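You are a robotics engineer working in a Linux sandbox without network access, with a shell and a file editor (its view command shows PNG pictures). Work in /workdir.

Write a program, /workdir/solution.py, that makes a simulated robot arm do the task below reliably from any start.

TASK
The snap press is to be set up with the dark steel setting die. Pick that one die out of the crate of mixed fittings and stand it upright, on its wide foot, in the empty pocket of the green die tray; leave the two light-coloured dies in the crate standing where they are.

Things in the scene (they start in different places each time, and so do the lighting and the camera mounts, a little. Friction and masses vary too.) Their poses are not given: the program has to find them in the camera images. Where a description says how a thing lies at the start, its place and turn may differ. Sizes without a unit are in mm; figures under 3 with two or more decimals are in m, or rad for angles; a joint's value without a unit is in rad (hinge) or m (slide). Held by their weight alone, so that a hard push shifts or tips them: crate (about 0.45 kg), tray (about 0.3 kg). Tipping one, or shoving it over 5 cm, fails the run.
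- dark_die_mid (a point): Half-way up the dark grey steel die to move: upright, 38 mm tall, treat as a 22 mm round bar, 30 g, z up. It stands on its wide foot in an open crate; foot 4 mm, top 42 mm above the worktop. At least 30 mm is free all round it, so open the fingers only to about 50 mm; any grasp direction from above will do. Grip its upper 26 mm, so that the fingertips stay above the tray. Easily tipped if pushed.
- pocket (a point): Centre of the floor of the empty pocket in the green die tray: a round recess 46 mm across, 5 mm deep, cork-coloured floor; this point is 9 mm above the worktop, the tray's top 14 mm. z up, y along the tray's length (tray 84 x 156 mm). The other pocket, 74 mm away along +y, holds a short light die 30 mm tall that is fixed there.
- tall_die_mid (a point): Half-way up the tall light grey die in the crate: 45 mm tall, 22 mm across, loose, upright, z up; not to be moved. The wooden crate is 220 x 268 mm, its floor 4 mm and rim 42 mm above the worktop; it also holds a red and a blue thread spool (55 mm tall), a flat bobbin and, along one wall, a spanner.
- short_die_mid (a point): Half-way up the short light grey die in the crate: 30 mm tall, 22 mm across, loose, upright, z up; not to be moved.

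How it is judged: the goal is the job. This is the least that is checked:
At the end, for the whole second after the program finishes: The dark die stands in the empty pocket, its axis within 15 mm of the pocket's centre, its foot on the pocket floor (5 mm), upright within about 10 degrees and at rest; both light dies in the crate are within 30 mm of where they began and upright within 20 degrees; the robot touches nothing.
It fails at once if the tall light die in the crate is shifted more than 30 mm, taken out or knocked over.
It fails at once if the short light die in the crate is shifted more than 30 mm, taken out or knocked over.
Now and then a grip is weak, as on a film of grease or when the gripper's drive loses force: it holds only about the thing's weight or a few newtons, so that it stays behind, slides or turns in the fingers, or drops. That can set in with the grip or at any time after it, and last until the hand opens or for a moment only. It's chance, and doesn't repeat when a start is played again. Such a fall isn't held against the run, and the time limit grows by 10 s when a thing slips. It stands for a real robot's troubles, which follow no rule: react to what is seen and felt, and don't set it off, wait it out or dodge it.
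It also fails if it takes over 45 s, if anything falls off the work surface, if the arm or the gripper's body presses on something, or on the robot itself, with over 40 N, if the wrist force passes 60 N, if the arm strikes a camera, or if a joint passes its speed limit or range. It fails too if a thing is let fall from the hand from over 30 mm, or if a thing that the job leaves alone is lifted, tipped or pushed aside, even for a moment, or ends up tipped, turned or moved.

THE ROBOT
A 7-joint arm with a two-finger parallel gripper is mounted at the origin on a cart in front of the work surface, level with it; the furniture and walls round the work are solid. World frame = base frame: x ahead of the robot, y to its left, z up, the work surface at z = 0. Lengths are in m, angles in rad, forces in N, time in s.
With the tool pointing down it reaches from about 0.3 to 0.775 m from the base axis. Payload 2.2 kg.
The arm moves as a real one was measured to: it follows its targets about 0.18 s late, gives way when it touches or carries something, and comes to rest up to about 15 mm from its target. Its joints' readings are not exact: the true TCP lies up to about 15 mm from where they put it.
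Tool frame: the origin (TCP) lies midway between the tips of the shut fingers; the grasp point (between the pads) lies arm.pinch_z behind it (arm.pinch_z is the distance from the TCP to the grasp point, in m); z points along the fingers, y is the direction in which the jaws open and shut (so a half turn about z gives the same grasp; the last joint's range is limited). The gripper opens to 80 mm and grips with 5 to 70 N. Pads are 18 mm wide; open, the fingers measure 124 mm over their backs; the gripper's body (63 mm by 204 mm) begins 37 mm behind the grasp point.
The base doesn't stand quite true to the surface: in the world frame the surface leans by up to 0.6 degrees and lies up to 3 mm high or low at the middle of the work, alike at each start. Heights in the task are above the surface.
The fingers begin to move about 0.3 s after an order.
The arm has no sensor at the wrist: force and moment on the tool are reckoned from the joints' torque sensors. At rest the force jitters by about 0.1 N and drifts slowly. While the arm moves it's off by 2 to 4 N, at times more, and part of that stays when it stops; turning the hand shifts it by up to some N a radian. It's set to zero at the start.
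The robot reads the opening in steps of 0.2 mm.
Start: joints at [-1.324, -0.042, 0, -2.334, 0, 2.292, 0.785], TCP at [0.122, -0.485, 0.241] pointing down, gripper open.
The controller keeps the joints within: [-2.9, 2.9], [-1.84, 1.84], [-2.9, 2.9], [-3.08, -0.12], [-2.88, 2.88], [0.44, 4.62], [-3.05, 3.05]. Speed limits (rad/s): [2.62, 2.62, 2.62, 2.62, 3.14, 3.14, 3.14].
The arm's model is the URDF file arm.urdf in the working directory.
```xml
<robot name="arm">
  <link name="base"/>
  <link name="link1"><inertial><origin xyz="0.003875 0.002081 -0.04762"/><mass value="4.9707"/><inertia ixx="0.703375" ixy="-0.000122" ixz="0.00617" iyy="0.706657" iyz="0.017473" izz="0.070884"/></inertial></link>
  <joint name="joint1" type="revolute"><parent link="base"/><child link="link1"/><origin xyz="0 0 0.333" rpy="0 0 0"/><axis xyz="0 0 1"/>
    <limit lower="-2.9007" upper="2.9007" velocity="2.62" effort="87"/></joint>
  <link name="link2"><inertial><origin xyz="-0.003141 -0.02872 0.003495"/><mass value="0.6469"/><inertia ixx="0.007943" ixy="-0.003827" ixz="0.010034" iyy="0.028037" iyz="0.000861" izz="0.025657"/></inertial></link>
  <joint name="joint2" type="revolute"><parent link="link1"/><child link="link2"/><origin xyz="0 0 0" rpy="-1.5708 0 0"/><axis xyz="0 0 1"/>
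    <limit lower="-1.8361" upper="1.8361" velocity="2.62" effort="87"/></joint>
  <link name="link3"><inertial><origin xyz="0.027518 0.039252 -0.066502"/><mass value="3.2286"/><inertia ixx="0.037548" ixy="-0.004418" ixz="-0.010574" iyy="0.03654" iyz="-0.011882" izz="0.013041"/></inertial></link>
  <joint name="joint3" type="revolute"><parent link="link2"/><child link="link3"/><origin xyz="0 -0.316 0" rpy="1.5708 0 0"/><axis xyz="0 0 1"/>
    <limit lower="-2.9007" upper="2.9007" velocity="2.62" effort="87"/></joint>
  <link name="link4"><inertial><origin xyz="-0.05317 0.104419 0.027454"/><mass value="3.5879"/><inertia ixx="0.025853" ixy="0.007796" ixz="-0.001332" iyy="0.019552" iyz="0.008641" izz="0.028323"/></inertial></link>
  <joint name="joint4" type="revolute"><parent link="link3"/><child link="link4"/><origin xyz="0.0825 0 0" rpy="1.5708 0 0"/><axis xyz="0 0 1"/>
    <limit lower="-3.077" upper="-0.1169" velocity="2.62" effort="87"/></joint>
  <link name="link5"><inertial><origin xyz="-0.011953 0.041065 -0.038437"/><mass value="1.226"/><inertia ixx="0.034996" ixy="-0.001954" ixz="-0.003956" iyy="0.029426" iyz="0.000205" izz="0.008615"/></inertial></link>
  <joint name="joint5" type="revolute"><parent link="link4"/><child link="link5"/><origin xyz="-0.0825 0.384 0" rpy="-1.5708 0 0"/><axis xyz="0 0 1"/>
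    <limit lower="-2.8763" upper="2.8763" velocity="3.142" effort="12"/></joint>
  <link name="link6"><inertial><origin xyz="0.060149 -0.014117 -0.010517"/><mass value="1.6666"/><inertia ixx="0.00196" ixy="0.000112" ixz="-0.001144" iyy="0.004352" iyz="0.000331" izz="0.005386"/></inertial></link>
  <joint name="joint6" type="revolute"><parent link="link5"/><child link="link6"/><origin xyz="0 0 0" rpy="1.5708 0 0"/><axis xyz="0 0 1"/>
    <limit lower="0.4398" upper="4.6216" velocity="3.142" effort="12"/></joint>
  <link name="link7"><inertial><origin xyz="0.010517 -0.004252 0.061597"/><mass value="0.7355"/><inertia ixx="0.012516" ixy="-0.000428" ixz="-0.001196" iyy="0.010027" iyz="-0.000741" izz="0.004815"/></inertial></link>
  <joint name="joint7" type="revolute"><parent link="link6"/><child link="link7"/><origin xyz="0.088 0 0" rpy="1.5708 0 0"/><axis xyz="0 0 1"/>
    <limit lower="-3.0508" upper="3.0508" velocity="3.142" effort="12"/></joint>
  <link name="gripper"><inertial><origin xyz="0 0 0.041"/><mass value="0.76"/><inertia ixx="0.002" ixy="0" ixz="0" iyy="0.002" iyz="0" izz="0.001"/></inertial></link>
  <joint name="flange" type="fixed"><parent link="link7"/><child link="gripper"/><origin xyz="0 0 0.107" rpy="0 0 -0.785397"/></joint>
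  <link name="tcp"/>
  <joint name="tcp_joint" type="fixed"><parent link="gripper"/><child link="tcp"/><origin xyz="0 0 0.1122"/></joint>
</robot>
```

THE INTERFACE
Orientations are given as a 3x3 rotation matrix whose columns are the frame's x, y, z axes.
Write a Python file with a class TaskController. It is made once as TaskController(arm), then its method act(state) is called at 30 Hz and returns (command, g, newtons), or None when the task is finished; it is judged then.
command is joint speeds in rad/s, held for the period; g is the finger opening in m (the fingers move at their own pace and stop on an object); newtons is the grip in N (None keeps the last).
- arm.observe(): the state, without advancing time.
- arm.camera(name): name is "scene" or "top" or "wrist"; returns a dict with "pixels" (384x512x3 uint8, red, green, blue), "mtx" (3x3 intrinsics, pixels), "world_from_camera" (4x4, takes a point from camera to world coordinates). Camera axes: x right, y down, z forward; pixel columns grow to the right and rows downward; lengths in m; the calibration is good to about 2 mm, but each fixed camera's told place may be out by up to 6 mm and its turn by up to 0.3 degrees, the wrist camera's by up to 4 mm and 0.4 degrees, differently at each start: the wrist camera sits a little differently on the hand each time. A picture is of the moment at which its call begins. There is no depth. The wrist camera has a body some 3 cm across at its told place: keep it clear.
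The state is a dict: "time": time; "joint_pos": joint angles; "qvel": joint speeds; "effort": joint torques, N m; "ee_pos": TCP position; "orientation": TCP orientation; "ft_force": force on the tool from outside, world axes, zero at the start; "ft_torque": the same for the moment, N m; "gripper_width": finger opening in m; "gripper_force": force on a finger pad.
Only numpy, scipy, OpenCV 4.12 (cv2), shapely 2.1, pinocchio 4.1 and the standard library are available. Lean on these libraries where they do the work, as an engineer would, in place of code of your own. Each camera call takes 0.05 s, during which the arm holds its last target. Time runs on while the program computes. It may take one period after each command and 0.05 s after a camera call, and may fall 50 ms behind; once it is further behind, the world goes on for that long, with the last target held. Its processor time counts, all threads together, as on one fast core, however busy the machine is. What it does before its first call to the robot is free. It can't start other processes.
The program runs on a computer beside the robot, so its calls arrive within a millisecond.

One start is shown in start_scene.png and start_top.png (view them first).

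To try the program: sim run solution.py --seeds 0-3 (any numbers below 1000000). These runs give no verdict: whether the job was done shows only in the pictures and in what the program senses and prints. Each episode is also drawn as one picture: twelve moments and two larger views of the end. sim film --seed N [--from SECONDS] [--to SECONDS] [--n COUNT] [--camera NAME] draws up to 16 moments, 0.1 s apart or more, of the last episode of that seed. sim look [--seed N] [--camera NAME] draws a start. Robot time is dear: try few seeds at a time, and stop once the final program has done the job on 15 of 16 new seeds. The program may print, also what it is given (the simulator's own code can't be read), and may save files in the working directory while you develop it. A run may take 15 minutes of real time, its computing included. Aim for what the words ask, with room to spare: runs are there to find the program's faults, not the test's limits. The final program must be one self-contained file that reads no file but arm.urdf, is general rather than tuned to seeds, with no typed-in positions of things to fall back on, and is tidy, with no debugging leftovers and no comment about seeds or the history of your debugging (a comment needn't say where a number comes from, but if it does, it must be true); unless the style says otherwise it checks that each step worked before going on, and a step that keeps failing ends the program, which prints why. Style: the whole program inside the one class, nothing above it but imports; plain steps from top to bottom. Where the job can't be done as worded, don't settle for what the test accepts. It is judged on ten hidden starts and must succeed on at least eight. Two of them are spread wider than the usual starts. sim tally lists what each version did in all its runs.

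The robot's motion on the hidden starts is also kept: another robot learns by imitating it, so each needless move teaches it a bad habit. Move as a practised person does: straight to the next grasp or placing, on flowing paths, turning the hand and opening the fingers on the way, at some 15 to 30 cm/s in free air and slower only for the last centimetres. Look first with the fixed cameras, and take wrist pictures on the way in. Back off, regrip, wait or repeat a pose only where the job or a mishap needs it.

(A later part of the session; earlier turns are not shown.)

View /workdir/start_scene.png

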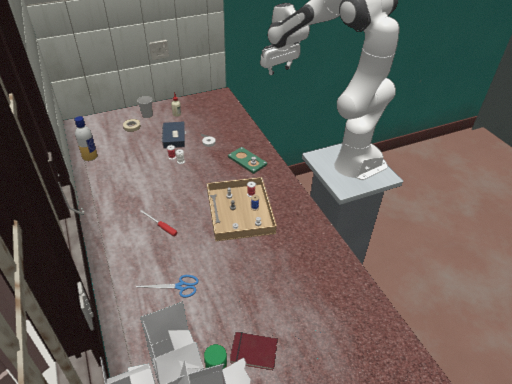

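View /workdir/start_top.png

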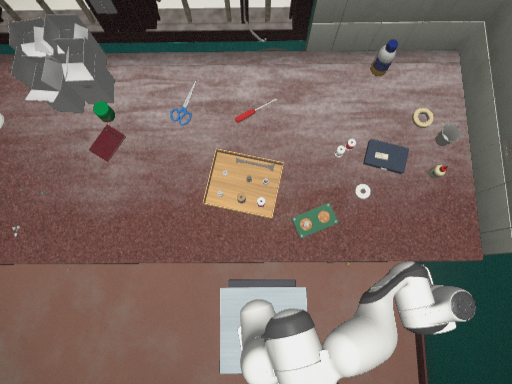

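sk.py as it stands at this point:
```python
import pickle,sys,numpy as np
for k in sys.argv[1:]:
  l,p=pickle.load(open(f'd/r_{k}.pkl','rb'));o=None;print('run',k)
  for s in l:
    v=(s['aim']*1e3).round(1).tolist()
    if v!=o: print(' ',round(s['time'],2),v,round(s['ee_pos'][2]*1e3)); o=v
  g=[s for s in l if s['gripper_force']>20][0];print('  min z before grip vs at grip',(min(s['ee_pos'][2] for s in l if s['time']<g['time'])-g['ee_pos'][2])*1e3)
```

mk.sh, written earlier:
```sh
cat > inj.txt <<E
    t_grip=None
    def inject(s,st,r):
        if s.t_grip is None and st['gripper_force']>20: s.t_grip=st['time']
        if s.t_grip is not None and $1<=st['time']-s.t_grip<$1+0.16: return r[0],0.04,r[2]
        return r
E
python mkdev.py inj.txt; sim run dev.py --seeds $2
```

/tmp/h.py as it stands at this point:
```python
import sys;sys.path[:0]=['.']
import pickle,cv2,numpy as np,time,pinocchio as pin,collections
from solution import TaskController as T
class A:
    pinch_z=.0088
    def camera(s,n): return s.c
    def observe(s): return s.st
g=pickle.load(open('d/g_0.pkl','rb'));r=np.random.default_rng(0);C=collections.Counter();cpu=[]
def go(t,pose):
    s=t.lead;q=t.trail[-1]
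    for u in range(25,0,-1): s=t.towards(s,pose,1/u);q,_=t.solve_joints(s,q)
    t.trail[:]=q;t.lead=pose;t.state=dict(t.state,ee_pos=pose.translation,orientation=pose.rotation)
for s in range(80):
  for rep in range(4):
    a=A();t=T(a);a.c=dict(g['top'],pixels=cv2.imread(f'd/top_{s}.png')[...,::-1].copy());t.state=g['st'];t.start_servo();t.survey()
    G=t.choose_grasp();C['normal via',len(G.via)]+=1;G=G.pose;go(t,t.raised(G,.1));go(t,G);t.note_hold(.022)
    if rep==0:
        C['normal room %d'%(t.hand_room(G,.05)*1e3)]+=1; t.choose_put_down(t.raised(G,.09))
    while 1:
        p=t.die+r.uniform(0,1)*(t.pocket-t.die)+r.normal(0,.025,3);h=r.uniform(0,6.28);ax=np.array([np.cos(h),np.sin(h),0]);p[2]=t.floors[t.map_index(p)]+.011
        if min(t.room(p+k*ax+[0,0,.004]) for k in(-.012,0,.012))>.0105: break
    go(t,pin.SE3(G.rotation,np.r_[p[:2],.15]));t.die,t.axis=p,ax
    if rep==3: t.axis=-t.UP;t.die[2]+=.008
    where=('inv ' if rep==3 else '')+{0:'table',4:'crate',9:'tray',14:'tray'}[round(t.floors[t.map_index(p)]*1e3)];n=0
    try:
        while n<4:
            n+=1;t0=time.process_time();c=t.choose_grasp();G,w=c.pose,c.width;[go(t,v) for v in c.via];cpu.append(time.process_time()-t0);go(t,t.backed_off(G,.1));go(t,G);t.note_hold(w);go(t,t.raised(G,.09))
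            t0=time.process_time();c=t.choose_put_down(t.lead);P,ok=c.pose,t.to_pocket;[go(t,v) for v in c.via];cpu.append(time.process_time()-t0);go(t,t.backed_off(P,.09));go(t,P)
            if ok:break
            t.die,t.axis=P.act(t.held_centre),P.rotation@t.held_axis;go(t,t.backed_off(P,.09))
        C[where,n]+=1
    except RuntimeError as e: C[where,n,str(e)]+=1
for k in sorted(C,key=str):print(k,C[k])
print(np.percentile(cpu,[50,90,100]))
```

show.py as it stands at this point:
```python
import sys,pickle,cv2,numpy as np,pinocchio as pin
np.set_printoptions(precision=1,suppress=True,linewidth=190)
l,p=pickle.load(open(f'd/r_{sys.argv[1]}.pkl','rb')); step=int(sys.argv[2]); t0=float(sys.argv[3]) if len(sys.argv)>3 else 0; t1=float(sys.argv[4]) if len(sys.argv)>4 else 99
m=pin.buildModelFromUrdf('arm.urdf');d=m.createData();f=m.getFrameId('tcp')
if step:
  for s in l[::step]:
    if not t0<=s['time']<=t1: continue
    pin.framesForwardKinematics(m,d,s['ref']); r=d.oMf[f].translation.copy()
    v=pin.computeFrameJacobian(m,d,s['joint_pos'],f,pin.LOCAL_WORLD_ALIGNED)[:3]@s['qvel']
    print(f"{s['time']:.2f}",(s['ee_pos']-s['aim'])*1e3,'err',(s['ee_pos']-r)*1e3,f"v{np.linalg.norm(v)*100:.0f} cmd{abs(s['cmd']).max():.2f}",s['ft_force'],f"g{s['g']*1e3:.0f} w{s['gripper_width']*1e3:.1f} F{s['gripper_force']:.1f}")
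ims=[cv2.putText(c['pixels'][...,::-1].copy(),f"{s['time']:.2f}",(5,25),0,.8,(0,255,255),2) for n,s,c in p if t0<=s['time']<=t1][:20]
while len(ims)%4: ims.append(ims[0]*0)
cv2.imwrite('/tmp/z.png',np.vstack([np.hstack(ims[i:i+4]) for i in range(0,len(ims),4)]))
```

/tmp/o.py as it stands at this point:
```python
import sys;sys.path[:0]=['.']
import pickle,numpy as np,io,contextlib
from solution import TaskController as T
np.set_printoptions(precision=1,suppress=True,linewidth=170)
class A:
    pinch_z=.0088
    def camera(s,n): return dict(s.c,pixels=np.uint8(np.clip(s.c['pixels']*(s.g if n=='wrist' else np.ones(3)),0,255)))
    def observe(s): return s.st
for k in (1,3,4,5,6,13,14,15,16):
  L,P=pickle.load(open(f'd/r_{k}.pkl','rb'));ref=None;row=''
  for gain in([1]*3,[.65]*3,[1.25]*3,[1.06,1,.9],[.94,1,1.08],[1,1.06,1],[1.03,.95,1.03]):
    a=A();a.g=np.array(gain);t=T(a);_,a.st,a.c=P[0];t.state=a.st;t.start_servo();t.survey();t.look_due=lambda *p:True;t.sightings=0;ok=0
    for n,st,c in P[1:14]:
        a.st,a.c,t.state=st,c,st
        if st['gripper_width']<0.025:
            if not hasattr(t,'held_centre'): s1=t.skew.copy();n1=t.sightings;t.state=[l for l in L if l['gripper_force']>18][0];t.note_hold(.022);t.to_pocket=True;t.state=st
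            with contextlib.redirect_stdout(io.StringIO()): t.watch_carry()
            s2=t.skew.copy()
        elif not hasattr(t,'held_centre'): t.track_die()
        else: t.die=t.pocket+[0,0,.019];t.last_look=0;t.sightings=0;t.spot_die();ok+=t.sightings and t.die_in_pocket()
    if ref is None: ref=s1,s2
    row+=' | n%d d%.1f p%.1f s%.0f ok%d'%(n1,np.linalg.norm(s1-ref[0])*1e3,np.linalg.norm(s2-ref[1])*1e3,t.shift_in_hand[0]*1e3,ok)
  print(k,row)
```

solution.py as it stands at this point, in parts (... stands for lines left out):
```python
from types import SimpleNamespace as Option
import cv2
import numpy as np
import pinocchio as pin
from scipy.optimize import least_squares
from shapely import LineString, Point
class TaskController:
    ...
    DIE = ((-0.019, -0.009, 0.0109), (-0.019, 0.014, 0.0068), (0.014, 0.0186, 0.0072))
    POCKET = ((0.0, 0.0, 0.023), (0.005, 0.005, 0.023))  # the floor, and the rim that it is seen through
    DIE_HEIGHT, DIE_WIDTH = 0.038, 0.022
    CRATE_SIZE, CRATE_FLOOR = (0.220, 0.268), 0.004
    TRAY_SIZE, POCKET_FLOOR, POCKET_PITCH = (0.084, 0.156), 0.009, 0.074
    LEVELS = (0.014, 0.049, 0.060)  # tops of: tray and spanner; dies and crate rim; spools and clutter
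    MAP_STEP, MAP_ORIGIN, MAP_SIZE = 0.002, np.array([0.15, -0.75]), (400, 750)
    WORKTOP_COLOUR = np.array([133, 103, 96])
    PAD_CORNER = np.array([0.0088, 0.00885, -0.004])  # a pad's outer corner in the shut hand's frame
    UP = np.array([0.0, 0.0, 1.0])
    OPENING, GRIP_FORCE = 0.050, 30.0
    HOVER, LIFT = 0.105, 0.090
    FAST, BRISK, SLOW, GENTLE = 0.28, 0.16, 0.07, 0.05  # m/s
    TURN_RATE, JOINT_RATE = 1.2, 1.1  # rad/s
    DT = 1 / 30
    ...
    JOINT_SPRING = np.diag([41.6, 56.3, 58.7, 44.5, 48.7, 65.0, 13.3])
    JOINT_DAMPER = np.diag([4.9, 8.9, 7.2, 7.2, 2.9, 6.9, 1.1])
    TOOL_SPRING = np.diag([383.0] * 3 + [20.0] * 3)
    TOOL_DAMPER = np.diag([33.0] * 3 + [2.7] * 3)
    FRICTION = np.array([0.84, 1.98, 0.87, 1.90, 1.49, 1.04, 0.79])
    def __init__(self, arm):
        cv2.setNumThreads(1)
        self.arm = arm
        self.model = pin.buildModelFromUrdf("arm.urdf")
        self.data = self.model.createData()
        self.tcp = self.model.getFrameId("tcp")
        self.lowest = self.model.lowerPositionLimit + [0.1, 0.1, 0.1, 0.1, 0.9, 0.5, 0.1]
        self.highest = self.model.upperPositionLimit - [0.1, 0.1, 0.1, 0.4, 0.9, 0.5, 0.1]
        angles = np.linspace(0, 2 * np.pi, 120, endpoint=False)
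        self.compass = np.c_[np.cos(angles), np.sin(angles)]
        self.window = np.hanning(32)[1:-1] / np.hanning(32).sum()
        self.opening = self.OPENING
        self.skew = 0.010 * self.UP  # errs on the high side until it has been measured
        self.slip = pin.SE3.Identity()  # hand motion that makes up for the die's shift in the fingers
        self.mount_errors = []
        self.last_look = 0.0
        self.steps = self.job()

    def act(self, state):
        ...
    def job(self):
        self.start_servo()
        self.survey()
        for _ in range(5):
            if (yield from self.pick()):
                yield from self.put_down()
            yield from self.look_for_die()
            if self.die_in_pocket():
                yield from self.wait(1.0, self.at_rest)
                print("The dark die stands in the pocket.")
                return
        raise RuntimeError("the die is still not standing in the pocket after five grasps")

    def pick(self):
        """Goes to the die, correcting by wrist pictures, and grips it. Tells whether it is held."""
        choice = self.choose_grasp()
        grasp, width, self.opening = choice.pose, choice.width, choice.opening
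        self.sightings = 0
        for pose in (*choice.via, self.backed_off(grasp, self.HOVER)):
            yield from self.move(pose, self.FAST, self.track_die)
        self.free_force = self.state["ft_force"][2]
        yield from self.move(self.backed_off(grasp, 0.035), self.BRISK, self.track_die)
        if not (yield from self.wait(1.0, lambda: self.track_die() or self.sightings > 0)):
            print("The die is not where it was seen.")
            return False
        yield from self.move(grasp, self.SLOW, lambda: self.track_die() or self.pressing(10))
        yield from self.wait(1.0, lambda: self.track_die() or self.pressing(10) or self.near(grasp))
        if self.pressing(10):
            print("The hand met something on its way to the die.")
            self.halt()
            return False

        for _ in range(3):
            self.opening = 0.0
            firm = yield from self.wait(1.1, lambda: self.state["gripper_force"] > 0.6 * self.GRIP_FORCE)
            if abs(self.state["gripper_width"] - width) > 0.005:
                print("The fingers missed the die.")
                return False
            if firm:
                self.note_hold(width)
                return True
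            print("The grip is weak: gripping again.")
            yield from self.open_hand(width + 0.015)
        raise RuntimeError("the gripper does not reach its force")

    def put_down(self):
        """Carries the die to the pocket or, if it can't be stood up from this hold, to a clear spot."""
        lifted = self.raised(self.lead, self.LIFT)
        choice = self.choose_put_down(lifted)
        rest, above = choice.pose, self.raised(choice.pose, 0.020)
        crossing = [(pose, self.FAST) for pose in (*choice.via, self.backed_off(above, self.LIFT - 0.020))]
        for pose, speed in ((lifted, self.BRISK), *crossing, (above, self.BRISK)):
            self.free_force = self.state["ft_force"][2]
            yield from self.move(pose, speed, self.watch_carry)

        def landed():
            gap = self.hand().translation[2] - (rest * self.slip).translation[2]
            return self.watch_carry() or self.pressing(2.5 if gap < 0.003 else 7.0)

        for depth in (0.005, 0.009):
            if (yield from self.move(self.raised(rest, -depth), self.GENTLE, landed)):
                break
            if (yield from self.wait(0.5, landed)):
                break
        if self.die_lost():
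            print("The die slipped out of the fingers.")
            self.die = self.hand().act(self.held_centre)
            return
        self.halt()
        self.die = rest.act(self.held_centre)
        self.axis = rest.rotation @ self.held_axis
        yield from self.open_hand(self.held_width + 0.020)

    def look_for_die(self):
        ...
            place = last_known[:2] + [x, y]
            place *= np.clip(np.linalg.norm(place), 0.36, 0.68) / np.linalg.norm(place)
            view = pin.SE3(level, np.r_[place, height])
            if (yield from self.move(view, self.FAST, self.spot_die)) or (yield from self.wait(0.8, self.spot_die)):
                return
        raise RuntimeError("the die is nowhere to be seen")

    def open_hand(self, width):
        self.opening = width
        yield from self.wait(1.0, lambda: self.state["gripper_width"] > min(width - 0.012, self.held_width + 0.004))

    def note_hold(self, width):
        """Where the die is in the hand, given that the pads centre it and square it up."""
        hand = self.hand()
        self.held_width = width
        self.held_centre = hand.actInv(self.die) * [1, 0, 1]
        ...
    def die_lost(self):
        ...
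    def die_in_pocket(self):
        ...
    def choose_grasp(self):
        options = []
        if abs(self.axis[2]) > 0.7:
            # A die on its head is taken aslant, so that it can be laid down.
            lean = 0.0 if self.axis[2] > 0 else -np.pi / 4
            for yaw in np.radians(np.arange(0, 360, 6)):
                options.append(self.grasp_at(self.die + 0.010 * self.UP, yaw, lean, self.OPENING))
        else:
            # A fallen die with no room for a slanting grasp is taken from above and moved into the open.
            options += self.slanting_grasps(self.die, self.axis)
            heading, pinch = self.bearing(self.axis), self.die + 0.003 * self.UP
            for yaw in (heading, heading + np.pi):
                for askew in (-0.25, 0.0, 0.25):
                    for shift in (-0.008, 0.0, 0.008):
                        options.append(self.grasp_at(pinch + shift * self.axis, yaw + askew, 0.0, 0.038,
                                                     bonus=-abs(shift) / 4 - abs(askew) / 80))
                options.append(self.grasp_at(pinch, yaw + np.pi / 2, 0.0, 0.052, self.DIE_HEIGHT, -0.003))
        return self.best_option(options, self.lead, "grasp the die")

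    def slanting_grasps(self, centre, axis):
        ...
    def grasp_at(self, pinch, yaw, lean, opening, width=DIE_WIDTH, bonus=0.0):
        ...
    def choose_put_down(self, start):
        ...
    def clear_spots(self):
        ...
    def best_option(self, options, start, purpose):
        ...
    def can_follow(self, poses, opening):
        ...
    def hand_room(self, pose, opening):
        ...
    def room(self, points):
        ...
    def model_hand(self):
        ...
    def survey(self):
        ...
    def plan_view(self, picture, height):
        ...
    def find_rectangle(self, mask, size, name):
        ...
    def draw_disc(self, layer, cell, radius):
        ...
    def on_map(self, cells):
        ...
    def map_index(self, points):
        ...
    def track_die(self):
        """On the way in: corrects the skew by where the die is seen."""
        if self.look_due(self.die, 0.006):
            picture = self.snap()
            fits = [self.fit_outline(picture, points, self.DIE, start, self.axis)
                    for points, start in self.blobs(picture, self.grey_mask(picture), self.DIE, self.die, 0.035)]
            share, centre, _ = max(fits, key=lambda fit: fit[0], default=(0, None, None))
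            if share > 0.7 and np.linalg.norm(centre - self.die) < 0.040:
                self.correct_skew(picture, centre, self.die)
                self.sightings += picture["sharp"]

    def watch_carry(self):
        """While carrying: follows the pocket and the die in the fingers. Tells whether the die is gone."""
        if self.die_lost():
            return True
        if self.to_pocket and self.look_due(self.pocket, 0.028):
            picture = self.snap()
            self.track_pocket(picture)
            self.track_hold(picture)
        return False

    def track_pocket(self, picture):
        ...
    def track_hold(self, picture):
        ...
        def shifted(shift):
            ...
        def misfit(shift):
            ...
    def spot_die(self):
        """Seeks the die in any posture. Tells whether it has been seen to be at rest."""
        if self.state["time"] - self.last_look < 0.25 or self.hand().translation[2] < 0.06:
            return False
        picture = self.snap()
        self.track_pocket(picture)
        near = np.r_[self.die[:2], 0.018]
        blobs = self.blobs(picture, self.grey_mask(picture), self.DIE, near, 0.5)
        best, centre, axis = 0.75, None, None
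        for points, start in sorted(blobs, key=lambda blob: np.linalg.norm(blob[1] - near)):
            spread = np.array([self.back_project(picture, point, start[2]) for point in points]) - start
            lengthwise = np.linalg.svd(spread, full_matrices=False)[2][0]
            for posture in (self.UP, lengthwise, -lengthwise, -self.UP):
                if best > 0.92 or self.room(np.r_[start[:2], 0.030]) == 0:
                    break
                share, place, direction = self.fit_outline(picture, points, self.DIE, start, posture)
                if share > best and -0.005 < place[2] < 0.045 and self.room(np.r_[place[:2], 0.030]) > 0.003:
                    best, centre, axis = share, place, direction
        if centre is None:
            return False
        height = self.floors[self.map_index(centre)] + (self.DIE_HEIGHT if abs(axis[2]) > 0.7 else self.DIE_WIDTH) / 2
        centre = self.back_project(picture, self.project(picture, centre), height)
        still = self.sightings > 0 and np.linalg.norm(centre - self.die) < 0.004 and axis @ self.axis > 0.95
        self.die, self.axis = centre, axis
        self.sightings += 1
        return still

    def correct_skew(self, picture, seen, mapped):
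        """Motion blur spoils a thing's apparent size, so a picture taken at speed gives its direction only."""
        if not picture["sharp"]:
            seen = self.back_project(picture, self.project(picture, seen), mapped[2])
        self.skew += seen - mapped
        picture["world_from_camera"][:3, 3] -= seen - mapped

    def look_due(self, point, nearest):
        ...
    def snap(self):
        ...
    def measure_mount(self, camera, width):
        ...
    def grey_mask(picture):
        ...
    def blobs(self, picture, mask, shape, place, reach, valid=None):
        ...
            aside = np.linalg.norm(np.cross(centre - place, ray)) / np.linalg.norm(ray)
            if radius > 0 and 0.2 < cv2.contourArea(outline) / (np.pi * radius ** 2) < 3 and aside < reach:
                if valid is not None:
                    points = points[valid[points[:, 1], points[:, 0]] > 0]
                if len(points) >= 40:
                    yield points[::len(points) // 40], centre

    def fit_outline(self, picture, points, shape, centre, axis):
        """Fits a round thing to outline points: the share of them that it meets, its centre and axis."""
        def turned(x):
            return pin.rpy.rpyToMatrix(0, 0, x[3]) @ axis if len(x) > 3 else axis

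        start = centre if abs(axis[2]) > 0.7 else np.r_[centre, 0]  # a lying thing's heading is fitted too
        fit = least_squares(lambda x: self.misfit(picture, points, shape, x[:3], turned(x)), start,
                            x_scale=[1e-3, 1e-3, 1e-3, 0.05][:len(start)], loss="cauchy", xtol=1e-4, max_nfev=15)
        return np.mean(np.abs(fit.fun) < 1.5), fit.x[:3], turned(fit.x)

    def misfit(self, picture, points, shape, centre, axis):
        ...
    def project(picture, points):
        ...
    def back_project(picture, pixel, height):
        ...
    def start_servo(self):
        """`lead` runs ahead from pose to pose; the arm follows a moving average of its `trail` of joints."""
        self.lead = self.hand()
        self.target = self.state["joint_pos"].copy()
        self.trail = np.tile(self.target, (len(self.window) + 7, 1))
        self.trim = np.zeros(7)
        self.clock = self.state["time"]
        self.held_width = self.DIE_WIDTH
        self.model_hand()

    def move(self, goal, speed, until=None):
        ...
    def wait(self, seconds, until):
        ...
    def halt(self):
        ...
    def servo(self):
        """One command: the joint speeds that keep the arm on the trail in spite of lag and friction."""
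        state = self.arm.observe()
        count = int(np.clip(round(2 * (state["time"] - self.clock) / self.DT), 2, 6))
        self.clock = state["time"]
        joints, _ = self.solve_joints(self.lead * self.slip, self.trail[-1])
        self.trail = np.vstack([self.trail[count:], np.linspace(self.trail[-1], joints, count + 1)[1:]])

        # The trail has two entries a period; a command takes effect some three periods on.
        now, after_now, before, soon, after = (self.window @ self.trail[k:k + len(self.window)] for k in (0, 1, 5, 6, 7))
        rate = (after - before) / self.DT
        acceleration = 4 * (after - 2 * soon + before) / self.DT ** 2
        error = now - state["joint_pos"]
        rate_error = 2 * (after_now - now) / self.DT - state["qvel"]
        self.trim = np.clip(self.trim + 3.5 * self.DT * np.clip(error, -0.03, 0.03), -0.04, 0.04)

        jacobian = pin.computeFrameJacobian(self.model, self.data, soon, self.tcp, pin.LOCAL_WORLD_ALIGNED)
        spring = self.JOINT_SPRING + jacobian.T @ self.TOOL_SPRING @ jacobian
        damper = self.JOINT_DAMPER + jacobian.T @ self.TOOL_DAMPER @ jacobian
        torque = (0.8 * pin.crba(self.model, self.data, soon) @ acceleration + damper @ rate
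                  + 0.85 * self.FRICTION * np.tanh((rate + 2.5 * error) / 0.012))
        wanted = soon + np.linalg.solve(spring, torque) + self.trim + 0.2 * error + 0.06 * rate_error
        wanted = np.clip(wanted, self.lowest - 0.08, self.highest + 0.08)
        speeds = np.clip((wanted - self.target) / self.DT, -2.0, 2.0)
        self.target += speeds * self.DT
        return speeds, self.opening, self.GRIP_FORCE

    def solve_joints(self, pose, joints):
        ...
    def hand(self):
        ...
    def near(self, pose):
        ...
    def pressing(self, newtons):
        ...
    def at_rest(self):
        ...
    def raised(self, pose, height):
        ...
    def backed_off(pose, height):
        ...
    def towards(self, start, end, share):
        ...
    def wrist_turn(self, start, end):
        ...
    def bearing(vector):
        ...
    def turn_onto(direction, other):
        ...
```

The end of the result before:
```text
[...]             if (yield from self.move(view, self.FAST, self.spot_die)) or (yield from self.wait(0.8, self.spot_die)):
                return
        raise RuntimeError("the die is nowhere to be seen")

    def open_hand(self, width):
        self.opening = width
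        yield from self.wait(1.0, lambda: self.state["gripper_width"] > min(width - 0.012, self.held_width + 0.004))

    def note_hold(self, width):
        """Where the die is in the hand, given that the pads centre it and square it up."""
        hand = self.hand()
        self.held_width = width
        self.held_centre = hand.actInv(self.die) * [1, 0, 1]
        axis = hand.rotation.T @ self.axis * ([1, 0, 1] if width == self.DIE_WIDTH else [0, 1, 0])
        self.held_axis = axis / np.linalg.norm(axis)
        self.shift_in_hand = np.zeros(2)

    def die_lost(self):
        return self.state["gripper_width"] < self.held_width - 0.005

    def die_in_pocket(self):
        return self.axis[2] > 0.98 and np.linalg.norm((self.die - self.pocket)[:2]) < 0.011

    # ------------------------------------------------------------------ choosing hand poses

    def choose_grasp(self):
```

```bash
cd /workdir; python - <<'E'
s=open('/workdir/solution.py').read()
def R(a,b):
    global s
    assert s.count(a)==1,a
    s=s.replace(a,b)
R("self.watch_carry() or self.pressing(2.5 if gap < 0.003 else 7.0)","self.watch_carry() or (gap < 0.020 and self.pressing(2.5 if gap < 0.003 else 7.0))")
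R("self.open_hand(width + 0.015)","self.let_go(width)")
R("self.open_hand(self.held_width + 0.020)","self.let_go(self.held_width)")
R('''    def open_hand(self, width):
        self.opening = width
        yield from self.wait(1.0, lambda: self.state["gripper_width"] > min(width - 0.012, self.held_width + 0.004))
''','''    def let_go(self, width):
        self.opening = width + 0.020
        if not (yield from self.wait(2.0, lambda: self.state["gripper_width"] > width + 0.004)):
            raise RuntimeError("the fingers do not open")
''')
R('''        now, after_now, before, soon, after = (self.window @ self.trail[k:k + len(self.window)] for k in (0, 1, 5, 6, 7))
''','''        span = len(self.window)
        now, after_now, before, soon, after = (self.window @ self.trail[k:k + span] for k in (0, 1, 5, 6, 7))
''')
R("        self.start_servo()\n        self.survey()","        self.start_servo()\n        self.survey()")
R('''        self.held_width = self.DIE_WIDTH
        self.model_hand()
''','')
R('''        self.last_look = 0.0
''','''        self.last_look = 0.0
        self.held_width = self.DIE_WIDTH
        self.model_hand()
''')
R("        self.lowest =","        # The joints are kept short of their limits, the wrist and a stretched elbow well short.\n        self.lowest =")
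open('/workdir/solution.py','w').write(s)
E
cat > inj.txt <<E
    n=0; was=1
    def inject(s,st,r):
        s.n+=(r[1]==0 and s.was!=0); s.was=r[1]
        return (r[0],r[1],5.0) if s.n==1 else r
E
python mkdev.py inj.txt; sim run dev.py --seeds 15; sh mk.sh 0.85 16
```

```text
seed 15: ran (13.35 s)
  peaks (forces smoothed over 0.04 s; joint_speed as a share of its limit): {'wrist_N': 6.58, 'joint_speed': 0.25}
  printed:
    0.00 grasp the die [508.7 266.5  24.2] rpy [180.  -0.  30.] via 0 room 12.0
    The grip is weak: gripping again.
    6.63 held [-0.2 -0.   1.3] [ 0. -0. -1.] sightings 3 skew [ 9.2 -2.8  7.4]
    6.63 put the die down [ 574.3 -287.2   29.3] rpy [-180.   -0.  -24.] via 0 room 15.3
    10.55 halt at [ 0.1 -0.3 -2. ] f 18.6
    11.77 seen [ 1.3 -1.  19. ] [0. 0. 1.] skew [  4.1 -14.   12.4]
    The dark die stands in the pocket.
    /workdir/d/r_17.pkl mount 3 [0.1 0.  0.1] maxcpu [16.4 16.4 18.6 44.8]
seed 15 drawn, picture: /workdir/pics/film_23_15.png
1 run
seed 16: ran (9.45 s)
  peaks (forces smoothed over 0.04 s; joint_speed as a share of its limit): {'wrist_N': 3.03, 'joint_speed': 0.28}
  printed:
    0.00 grasp the die [516.6 325.1  24.2] rpy [180.  -0.  30.] via 0 room 15.1
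    5.47 held [-0.  -0.   0.8] [-0. -0. -1.] sightings 3 skew [15.9  7.6  9.6]
    5.47 put the die down [ 414.9 -275.2   28.8] rpy [180.   0. -36.] via 0 room 14.8
    The die slipped out of the fingers.
    8.10 seen [ 61.  501.5   6. ] [-0.7  0.7 -0. ] skew [15.9  7.6  9.6]
    Stopped: there is no room or reach to grasp the die
    /workdir/d/r_18.pkl mount 3 [0.  0.1 0.1] maxcpu [18.6 34.5 36.1 44.8]
seed 16 drawn, picture: /workdir/pics/film_24_16.png
1 run
```

```bash
cd /workdir; python show.py 18 0 6
```

View /tmp/z.png

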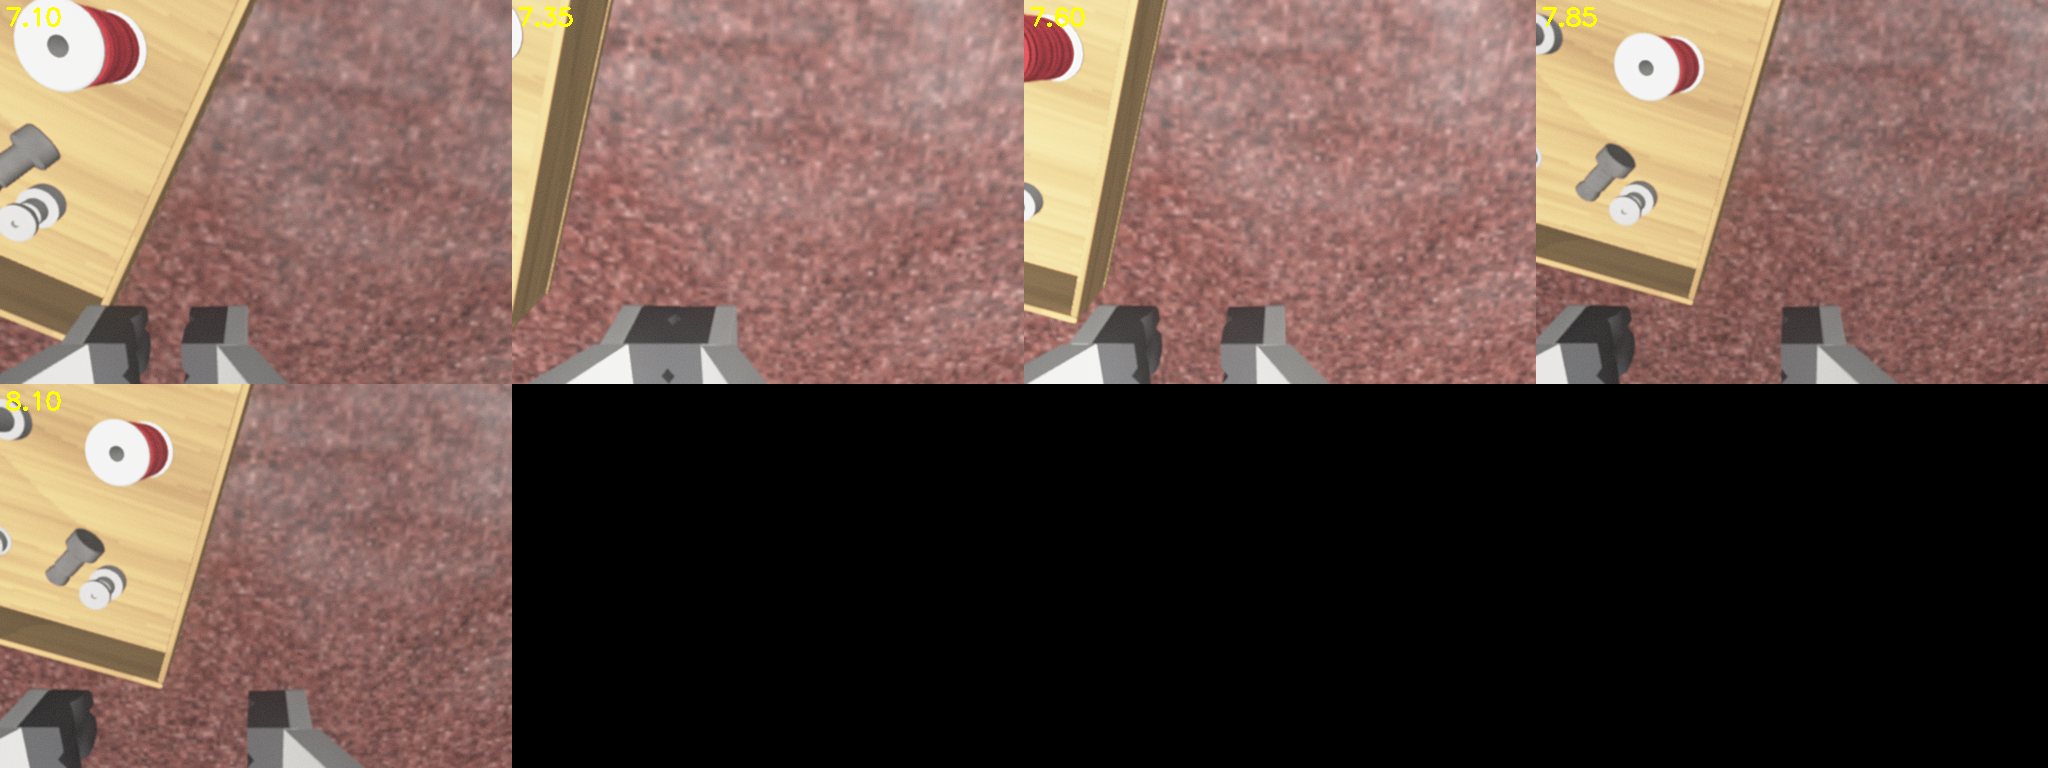

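```bash
cd /workdir; python - <<'E'
s=open('/workdir/solution.py').read()
def R(a,b):
    global s
    assert s.count(a)==1,a
    s=s.replace(a,b)
R('''                options.append(self.grasp_at(pinch, yaw + np.pi / 2, 0.0, 0.052, self.DIE_HEIGHT, -0.003))
''','''                # Held by its ends, it can be taken so high up that the gripper's body clears the spools.
                for rise in (0.0, 0.009):
                    for shift in (-0.004, 0.0, 0.004):
                        place = pinch + rise * self.UP + shift * np.cross(self.UP, self.axis)
                        options.append(self.grasp_at(place, yaw + np.pi / 2, 0.0, 0.050, self.DIE_HEIGHT,
                                                     bonus=-0.003 - (rise + abs(shift)) / 4))
''')
open('/workdir/solution.py','w').write(s)
E
sed -i 's/ee_pos=pose.translation,/ee_pos=pose.translation+t.skew,/' /tmp/h.py; python /tmp/h.py | grep -v "normal room"; sh mk.sh 0.85 16
```

```text
('crate', 1, 'there is no room or reach to grasp the die') 16
('crate', 1, 'there is no room or reach to put the die down') 2
('crate', 2) 39
('crate', 2, 'there is no room or reach to put the die down') 1
('inv crate', 1, 'there is no room or reach to grasp the die') 12
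('inv crate', 1, 'there is no room or reach to put the die down') 1
('inv crate', 2) 4
('inv table', 2) 44
('inv tray', 1, 'there is no room or reach to put the die down') 1
('inv tray', 2) 18
('normal via', 0) 320
('table', 1) 32
('table', 1, 'there is no room or reach to grasp the die') 5
('table', 1, 'there is no room or reach to put the die down') 4
('table', 2) 77
('table', 2, 'there is no room or reach to put the die down') 2
('tray', 1) 29
('tray', 1, 'there is no room or reach to put the die down') 2
('tray', 2) 31
[0.01466823 0.09605085 0.89458792]
seed 16: ran (26.16 s, 0.36 s of it while the program computed)
  peaks (forces smoothed over 0.04 s; joint_speed as a share of its limit): {'wrist_N': 7.23, 'joint_speed': 0.54}
  printed:
    0.00 grasp the die [516.6 325.1  24.2] rpy [180.  -0.  30.] via 0 room 15.1
    5.47 held [-0.  -0.   0.8] [-0. -0. -1.] sightings 3 skew [15.9  7.6  9.6]
    5.47 put the die down [ 414.9 -275.2   28.8] rpy [180.   0. -36.] via 0 room 14.8
    The die slipped out of the fingers.
    8.10 seen [ 61.  501.5   6. ] [-0.7  0.7 -0. ] skew [15.9  7.6  9.6]
    8.10 grasp the die [475.8 226.3  18.2] rpy [180.   0.  46.] via 0 room 4.2
    10.35 held [-0.4 -0.   3.4] [-0. -1. -0.] sightings 1 skew [13.8 11.2  3.3]
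    10.35 put the die down [ 570.2 -149.6   14.4] rpy [180.  -0.  60.] via 0 room 27.7
    13.84 halt at [155.4 125.2 -17.4] f 20.3
    15.12 seen [156.1 122.1   2. ] [-0.9  0.5 -0. ] skew [13.8 11.2  3.3]
    15.12 grasp the die [ 570.3 -152.7    9.8] rpy [-180.   -45.   -30.3] via 0 room 26.9
    18.77 held [ 0.5  0.  -0.6] [-0.7  0.  -0.7] sightings 12 skew [15.6 21.   9.5]
    18.77 put the die down [ 415.5 -274.7   27.9] rpy [ 180.    44.6 -144. ] via 0 room 7.6
    23.16 halt at [-0.4 -1.5 -2.5] f 15.3
    24.51 seen [-8.  -6.1 19. ] [0. 0. 1.] skew [-1.3 -2.2  6.7]
    The dark die stands in the pocket.
    /workdir/d/r_19.pkl mount 3 [0.  0.1 0.1] maxcpu [ 43.5  56.7  88.4 374.8]
seed 16 drawn, picture: /workdir/pics/film_25_16.png
1 run
```

```bash
cd /workdir; python sk.py 19 | sed -n 1,45p; python show.py 19 3 8.8 11.2 | cut -c1-130; python - <<'E'
import pickle,cv2,numpy as np
l,p=pickle.load(open('d/r_19.pkl','rb'))
ims=[cv2.putText(c['pixels'][...,::-1].copy(),f"{s['time']:.2f}",(5,25),0,.8,(0,255,255),2) for n,s,c in p if 8.2<s['time']<10.4 or s['time']>22.5][:12]
while len(ims)%4: ims.append(ims[0]*0)
cv2.imwrite('/tmp/z.png',np.vstack([np.hstack(ims[i:i+4]) for i in range(0,len(ims),4)]))
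E
```

View /tmp/z.png

```text
run 19
  0.0 [0.0, 0.0, 10.0] 240
  3.62 [16.6, 6.2, 10.0] 147
  3.87 [17.4, 6.5, 10.0] 138
  4.12 [17.5, 6.9, 10.8] 108
  4.37 [16.3, 7.4, 9.8] 70
  4.62 [15.9, 7.6, 9.6] 57
  8.55 [13.7, 11.1, 3.3] 168
  8.8 [13.8, 11.2, 3.3] 144
  15.38 [15.4, 12.5, 8.8] 110
  15.62 [14.8, 13.2, 7.7] 108
  15.88 [15.3, 15.0, 8.7] 114
  16.12 [16.0, 16.9, 9.2] 118
  16.38 [17.0, 18.8, 8.8] 119
  16.62 [18.2, 20.4, 8.2] 123
  16.88 [18.7, 21.8, 9.2] 123
  17.12 [18.8, 21.8, 8.5] 105
  17.38 [17.6, 21.5, 8.9] 76
  17.62 [16.7, 21.3, 9.0] 50
  17.88 [16.0, 21.1, 9.3] 39
  18.12 [15.6, 21.0, 9.5] 29
  21.18 [11.5, -1.3, 11.3] 117
  21.43 [8.7, -2.8, 10.3] 120
  21.68 [3.9, -4.3, 9.5] 125
  21.93 [-1.3, -4.9, 8.5] 126
  22.18 [-3.8, -4.1, 7.6] 119
  22.43 [-2.5, -3.2, 7.2] 90
  22.68 [-1.3, -2.2, 6.7] 60
  min z before grip vs at grip -0.6729674442201086
8.80 [479.2 196.2 140.9] err [  0.3 -10.1   5.6] v22 cmd0.84 [1.7 3.  0.4] g50 w49.9 F0.0
8.95 [477.1 220.1 123.2] err [-0.2  1.   0.3] v16 cmd0.66 [1.4 3.4 0.6] g50 w49.9 F0.0
9.05 [477.  226.3 109.1] err [0.9 0.4 8.7] v16 cmd0.83 [1.4 4.2 0.3] g50 w49.9 F0.0
9.20 [475.9 227.4  84.2] err [-0.2  1.2 -0.4] v15 cmd0.22 [1.2 2.5 0.8] g50 w49.9 F0.0
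9.30 [476.4 227.5  69.4] err [0.4 1.2 5.8] v14 cmd0.34 [2.  2.9 1.4] g50 w49.9 F0.0
9.45 [476.  227.5  51.7] err [ 0.   1.2 -2.2] v9 cmd0.19 [ 0.9  3.2 -0.6] g50 w49.9 F0.0
9.55 [476.1 227.5  44.5] err [0.2 1.1 1.3] v6 cmd0.47 [ 1.1  2.1 -0. ] g50 w49.9 F0.0
9.70 [475.8 227.1  35.8] err [-0.1  0.8 -0.4] v5 cmd0.13 [0.  3.  0.5] g50 w49.9 F0.0
9.80 [476.1 226.8  30. ] err [0.2 0.5 3.8] v6 cmd0.13 [1.1 3.3 1. ] g50 w49.9 F0.0
9.95 [475.8 226.7  21. ] err [-0.   0.4 -0.2] v5 cmd0.18 [1.5 2.6 0.5] g0 w49.9 F0.0
10.05 [476.1 226.9  18.3] err [ 0.3  0.6 -0.4] v2 cmd0.38 [1.7 2.8 0.6] g0 w49.9 F0.0
10.15 [476.4 226.5  18.4] err [0.6 0.2 0.2] v0 cmd0.02 [1.5 3.3 0.5] g0 w49.9 F0.0
10.25 [476.6 226.2  18.4] err [ 0.7 -0.1  0.2] v0 cmd0.01 [ 1.3  3.1 -0. ] g0 w46.6 F0.0
10.35 [476.6 226.2  18.4] err [ 0.7 -0.1  0.2] v0 cmd0.68 [ 1.3  3.2 -0.1] g0 w37.8 F27.0
10.81 [476.6 226.2  18.4] err [ 0.7 -0.1  0. ] v0 cmd0.35 [ 1.3  3.3 -0.5] g0 w37.7 F30.0
10.91 [477.2 226.4  20.1] err [ 1.3  0.1 -0.6] v4 cmd0.43 [ 0.7  3.9 -0.7] g0 w37.7 F30.0
11.01 [477.8 226.1  26.4] err [ 1.8 -0.2 -1.8] v9 cmd0.40 [ 1.   3.7 -1.9] g0 w37.7 F30.0
11.11 [477.7 225.9  38.6] err [ 1.6 -0.4 -2.6] v15 cmd0.35 [ 0.8  2.7 -2.5] g0 w37.7 F30.0
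```

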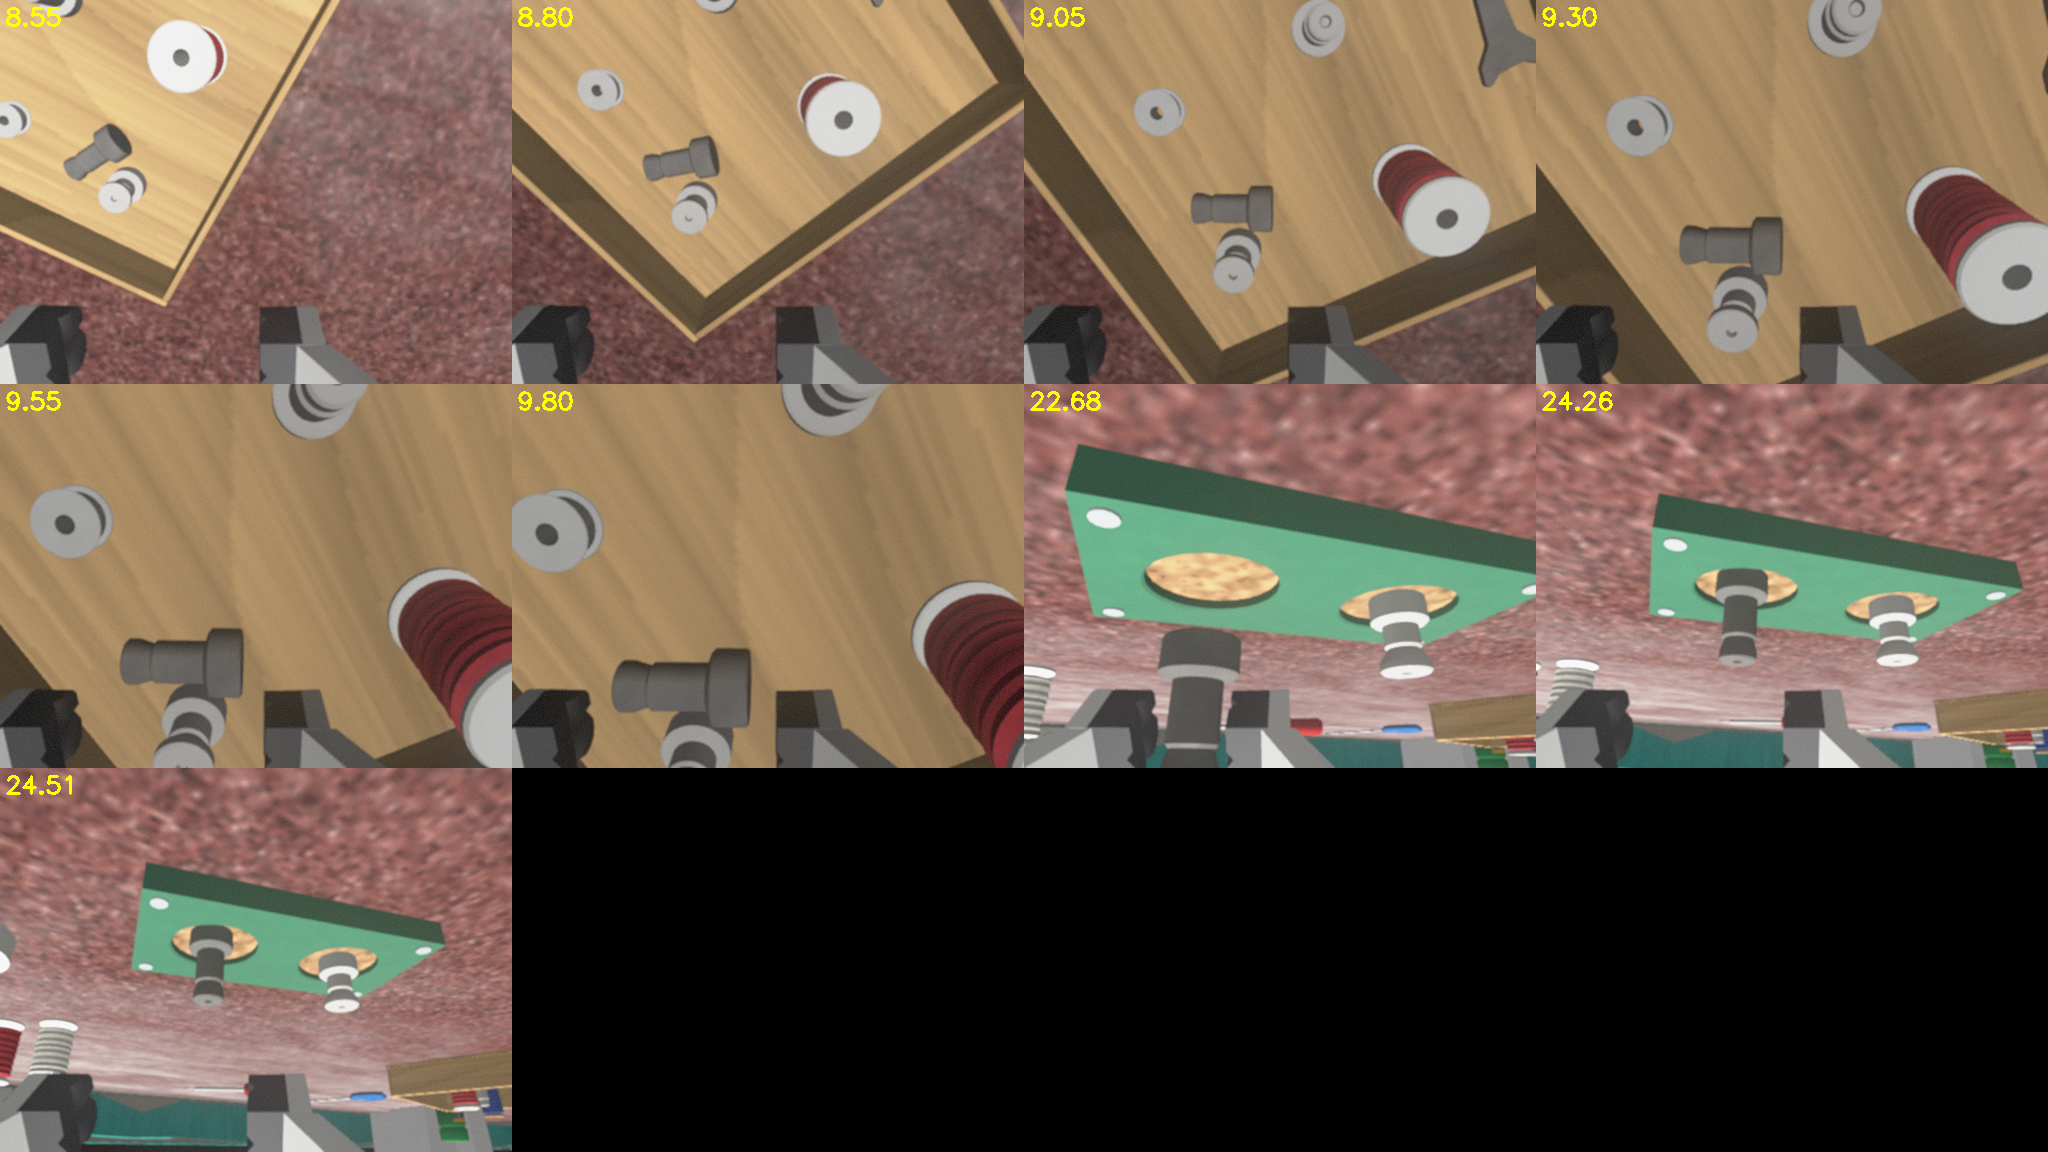

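```bash
cd /workdir; python - <<'E'
s=open('/workdir/solution.py').read()
def R(a,b):
    global s
    assert s.count(a)==1,a
    s=s.replace(a,b)
a=s.index("        if self.look_due(self.die, 0.006):"); b=s.index("    def watch_carry")
s=s[:a]+'''        if not self.look_due(self.die, 0.006):
            return
        picture = self.snap()
        mask = self.grey_mask(picture)
        for points, start in (*self.blobs(picture, mask, self.DIE, self.die, 0.035), *self.near_outline(picture, mask)):
            share, centre, _ = self.fit_outline(picture, points, self.DIE, start, self.axis)
            if share > 0.7 and np.linalg.norm(centre - self.die) < 0.040:
                self.sightings += self.correct_skew(picture, centre, self.die)
                return

'''+s[b:]
R('''        """Motion blur spoils a thing's apparent size, so a picture taken at speed gives its direction only."""
        if not picture["sharp"]:
''','''        """Only a sharp, close picture gives a thing's distance as well as its direction. Tells whether it did."""
        ranged = picture["sharp"] and np.linalg.norm(seen - picture["world_from_camera"][:3, 3]) < 0.23
        if not ranged:
''')
R('''        picture["world_from_camera"][:3, 3] -= seen - mapped
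''','''        picture["world_from_camera"][:3, 3] -= seen - mapped
        return ranged
''')
R('''    def fit_outline(''','''    def near_outline(self, picture, mask):
        """Like `blobs`, for a die whose blob runs into a neighbour's: the edges near where it should be."""
        points = np.vstack(cv2.findContours(mask, cv2.RETR_LIST, cv2.CHAIN_APPROX_NONE)[0])[::3, 0]
        points = points[np.abs(self.misfit(picture, points, self.DIE, self.die, self.axis)) < 7]
        scale = picture["mtx"][0, 0] / np.linalg.norm(self.die - picture["world_from_camera"][:3, 3])
        if 3 * len(points) > 0.065 * scale:
            yield points, self.die

    def fit_outline(''')
R('''        centre = self.back_project(picture, self.project(picture, centre), height)
''','''        ray = centre - picture["world_from_camera"][:3, 3]
        steep = -ray[2] > 0.75 * np.linalg.norm(ray)
        centre = centre + (height - centre[2]) * (ray / ray[2] if steep else self.UP)
''')
open('/workdir/solution.py','w').write(s)
E
cat > /tmp/r.py <<'E'
import sys;sys.path[:0]=['.']
import pickle,numpy as np,time
from solution import TaskController as T
np.set_printoptions(precision=1,suppress=True,linewidth=170)
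class A:
    pinch_z=.0088
    def camera(s,n): return s.c
    def observe(s): return s.st
def setup(k):
    L,P=pickle.load(open(f'd/r_{k}.pkl','rb'));a=A();t=T(a);_,a.st,a.c=P[0];t.state=a.st;t.start_servo();t.survey();t.look_due=lambda *p:True;t.sightings=0;return L,P,a,t
L,P,a,t=setup(19)
for n,st,c in P[1:]:
    a.st,a.c,t.state=st,c,st;x=st['time'];t0=time.process_time()
    if x<5 or 8.2<x<10.4: t.track_die();print(round(x,2),t.sightings,t.skew*1e3,round(time.process_time()-t0,3))
    elif 7<x<8.2: t.last_look=0;t.spot_die();t.sightings=0
for k in (19,10,11,13):
    L,P,a,t=setup(k)
    for n,st,c in P[1:4]: a.st,a.c,t.state=st,c,st;t.snap()
    for n,st,c in P[-2:]:
        a.st,a.c,t.state=st,c,st;t.skew=[l for l in L if l['time']<st['time']][-1]['aim'].copy();t.die=t.pocket+[0,0,.019];t.last_look=0;t.sightings=0;t.spot_die();print(k,t.sightings,(t.die-t.pocket)*1e3)
E
python /tmp/r.py; python /tmp/o.py; awk 'length>120{print FILENAME": "FNR}' solution.py
```

```text
3.62 0 [16.6  6.2 10. ] 0.009
3.87 0 [17.4  6.5 10. ] 0.008
4.12 1 [17.5  6.9 10.8] 0.008
4.37 2 [16.3  7.4  9.8] 0.005
4.62 3 [15.9  7.6  9.6] 0.006
8.55 0 [15.8  8.9  9.6] 0.013
8.8 0 [15.8 10.9  9.6] 0.014
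9.05 1 [14.9 12.   8.5] 0.009
9.3 2 [13.5 12.8  7.6] 0.009
9.55 3 [12.9 13.3  7.6] 0.006
9.8 4 [12.4 13.5  7.4] 0.017
19 1 [ 4.7  0.6 19. ]
19 1 [ 2.6 -0.5 19. ]
10 1 [-0.9 -1.2 19. ]
10 1 [-1.7 -2.1 19. ]
11 1 [-1.2 -0.2 19. ]
11 1 [-1.7  0.5 19. ]
13 1 [ 1.8 -1.4 19. ]
13 1 [ 1.4 -1.3 19. ]
1  | n2 d0.0 p0.0 s0 ok1 | n2 d0.6 p0.0 s0 ok1 | n2 d0.3 p0.1 s0 ok1 | n2 d2.4 p3.5 s0 ok1 | n2 d1.0 p0.6 s0 ok1 | n2 d0.7 p0.9 s0 ok1 | n2 d0.7 p0.5 s0 ok1
3  | n2 d0.0 p0.0 s0 ok1 | n2 d0.0 p0.0 s0 ok1 | n2 d0.0 p1.4 s0 ok1 | n2 d1.6 p0.8 s0 ok1 | n2 d0.9 p0.6 s0 ok2 | n2 d0.0 p0.8 s0 ok2 | n2 d0.2 p0.5 s0 ok1
4  | n3 d0.0 p0.0 s0 ok2 | n3 d0.1 p0.0 s0 ok2 | n3 d0.0 p0.1 s0 ok2 | n3 d1.3 p0.5 s0 ok2 | n3 d0.6 p0.6 s0 ok2 | n3 d0.0 p0.4 s0 ok2 | n3 d0.5 p0.2 s0 ok2
5  | n2 d0.0 p0.0 s4 ok2 | n2 d0.1 p0.1 s3 ok2 | n2 d0.1 p0.4 s3 ok2 | n2 d2.0 p0.6 s0 ok2 | n2 d0.8 p0.8 s4 ok2 | n2 d0.2 p0.4 s5 ok2 | n2 d0.8 p0.4 s0 ok2
6  | n2 d0.0 p0.0 s0 ok5 | n2 d0.0 p0.0 s0 ok5 | n2 d0.0 p0.1 s0 ok5 | n2 d1.3 p0.6 s0 ok5 | n2 d1.1 p0.8 s0 ok5 | n2 d0.0 p0.3 s0 ok5 | n2 d0.3 p0.2 s0 ok5
13  | n4 d0.0 p0.0 s0 ok2 | n4 d0.1 p0.2 s0 ok2 | n4 d0.3 p0.3 s0 ok2 | n4 d1.5 p0.9 s0 ok1 | n4 d0.8 p1.2 s0 ok2 | n4 d0.2 p1.0 s0 ok2 | n4 d0.3 p0.1 s0 ok0
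14  | n4 d0.0 p0.0 s0 ok2 | n4 d0.1 p0.3 s0 ok2 | n4 d0.2 p0.2 s0 ok2 | n4 d1.7 p0.4 s0 ok1 | n4 d0.8 p1.1 s0 ok2 | n4 d0.0 p0.4 s0 ok2 | n4 d0.6 p0.0 s0 ok2
15  | n4 d0.0 p0.0 s0 ok2 | n4 d0.4 p0.0 s0 ok2 | n4 d0.2 p0.0 s0 ok2 | n4 d1.6 p0.4 s0 ok2 | n4 d0.8 p1.0 s0 ok2 | n4 d0.4 p0.6 s0 ok2 | n4 d0.5 p0.1 s0 ok2
16  | n4 d0.0 p0.0 s0 ok2 | n4 d0.0 p0.0 s0 ok2 | n4 d0.2 p0.2 s0 ok2 | n4 d1.8 p0.7 s0 ok1 | n4 d0.9 p0.6 s0 ok2 | n4 d0.1 p0.4 s0 ok2 | n4 d0.6 p0.7 s0 ok1
```

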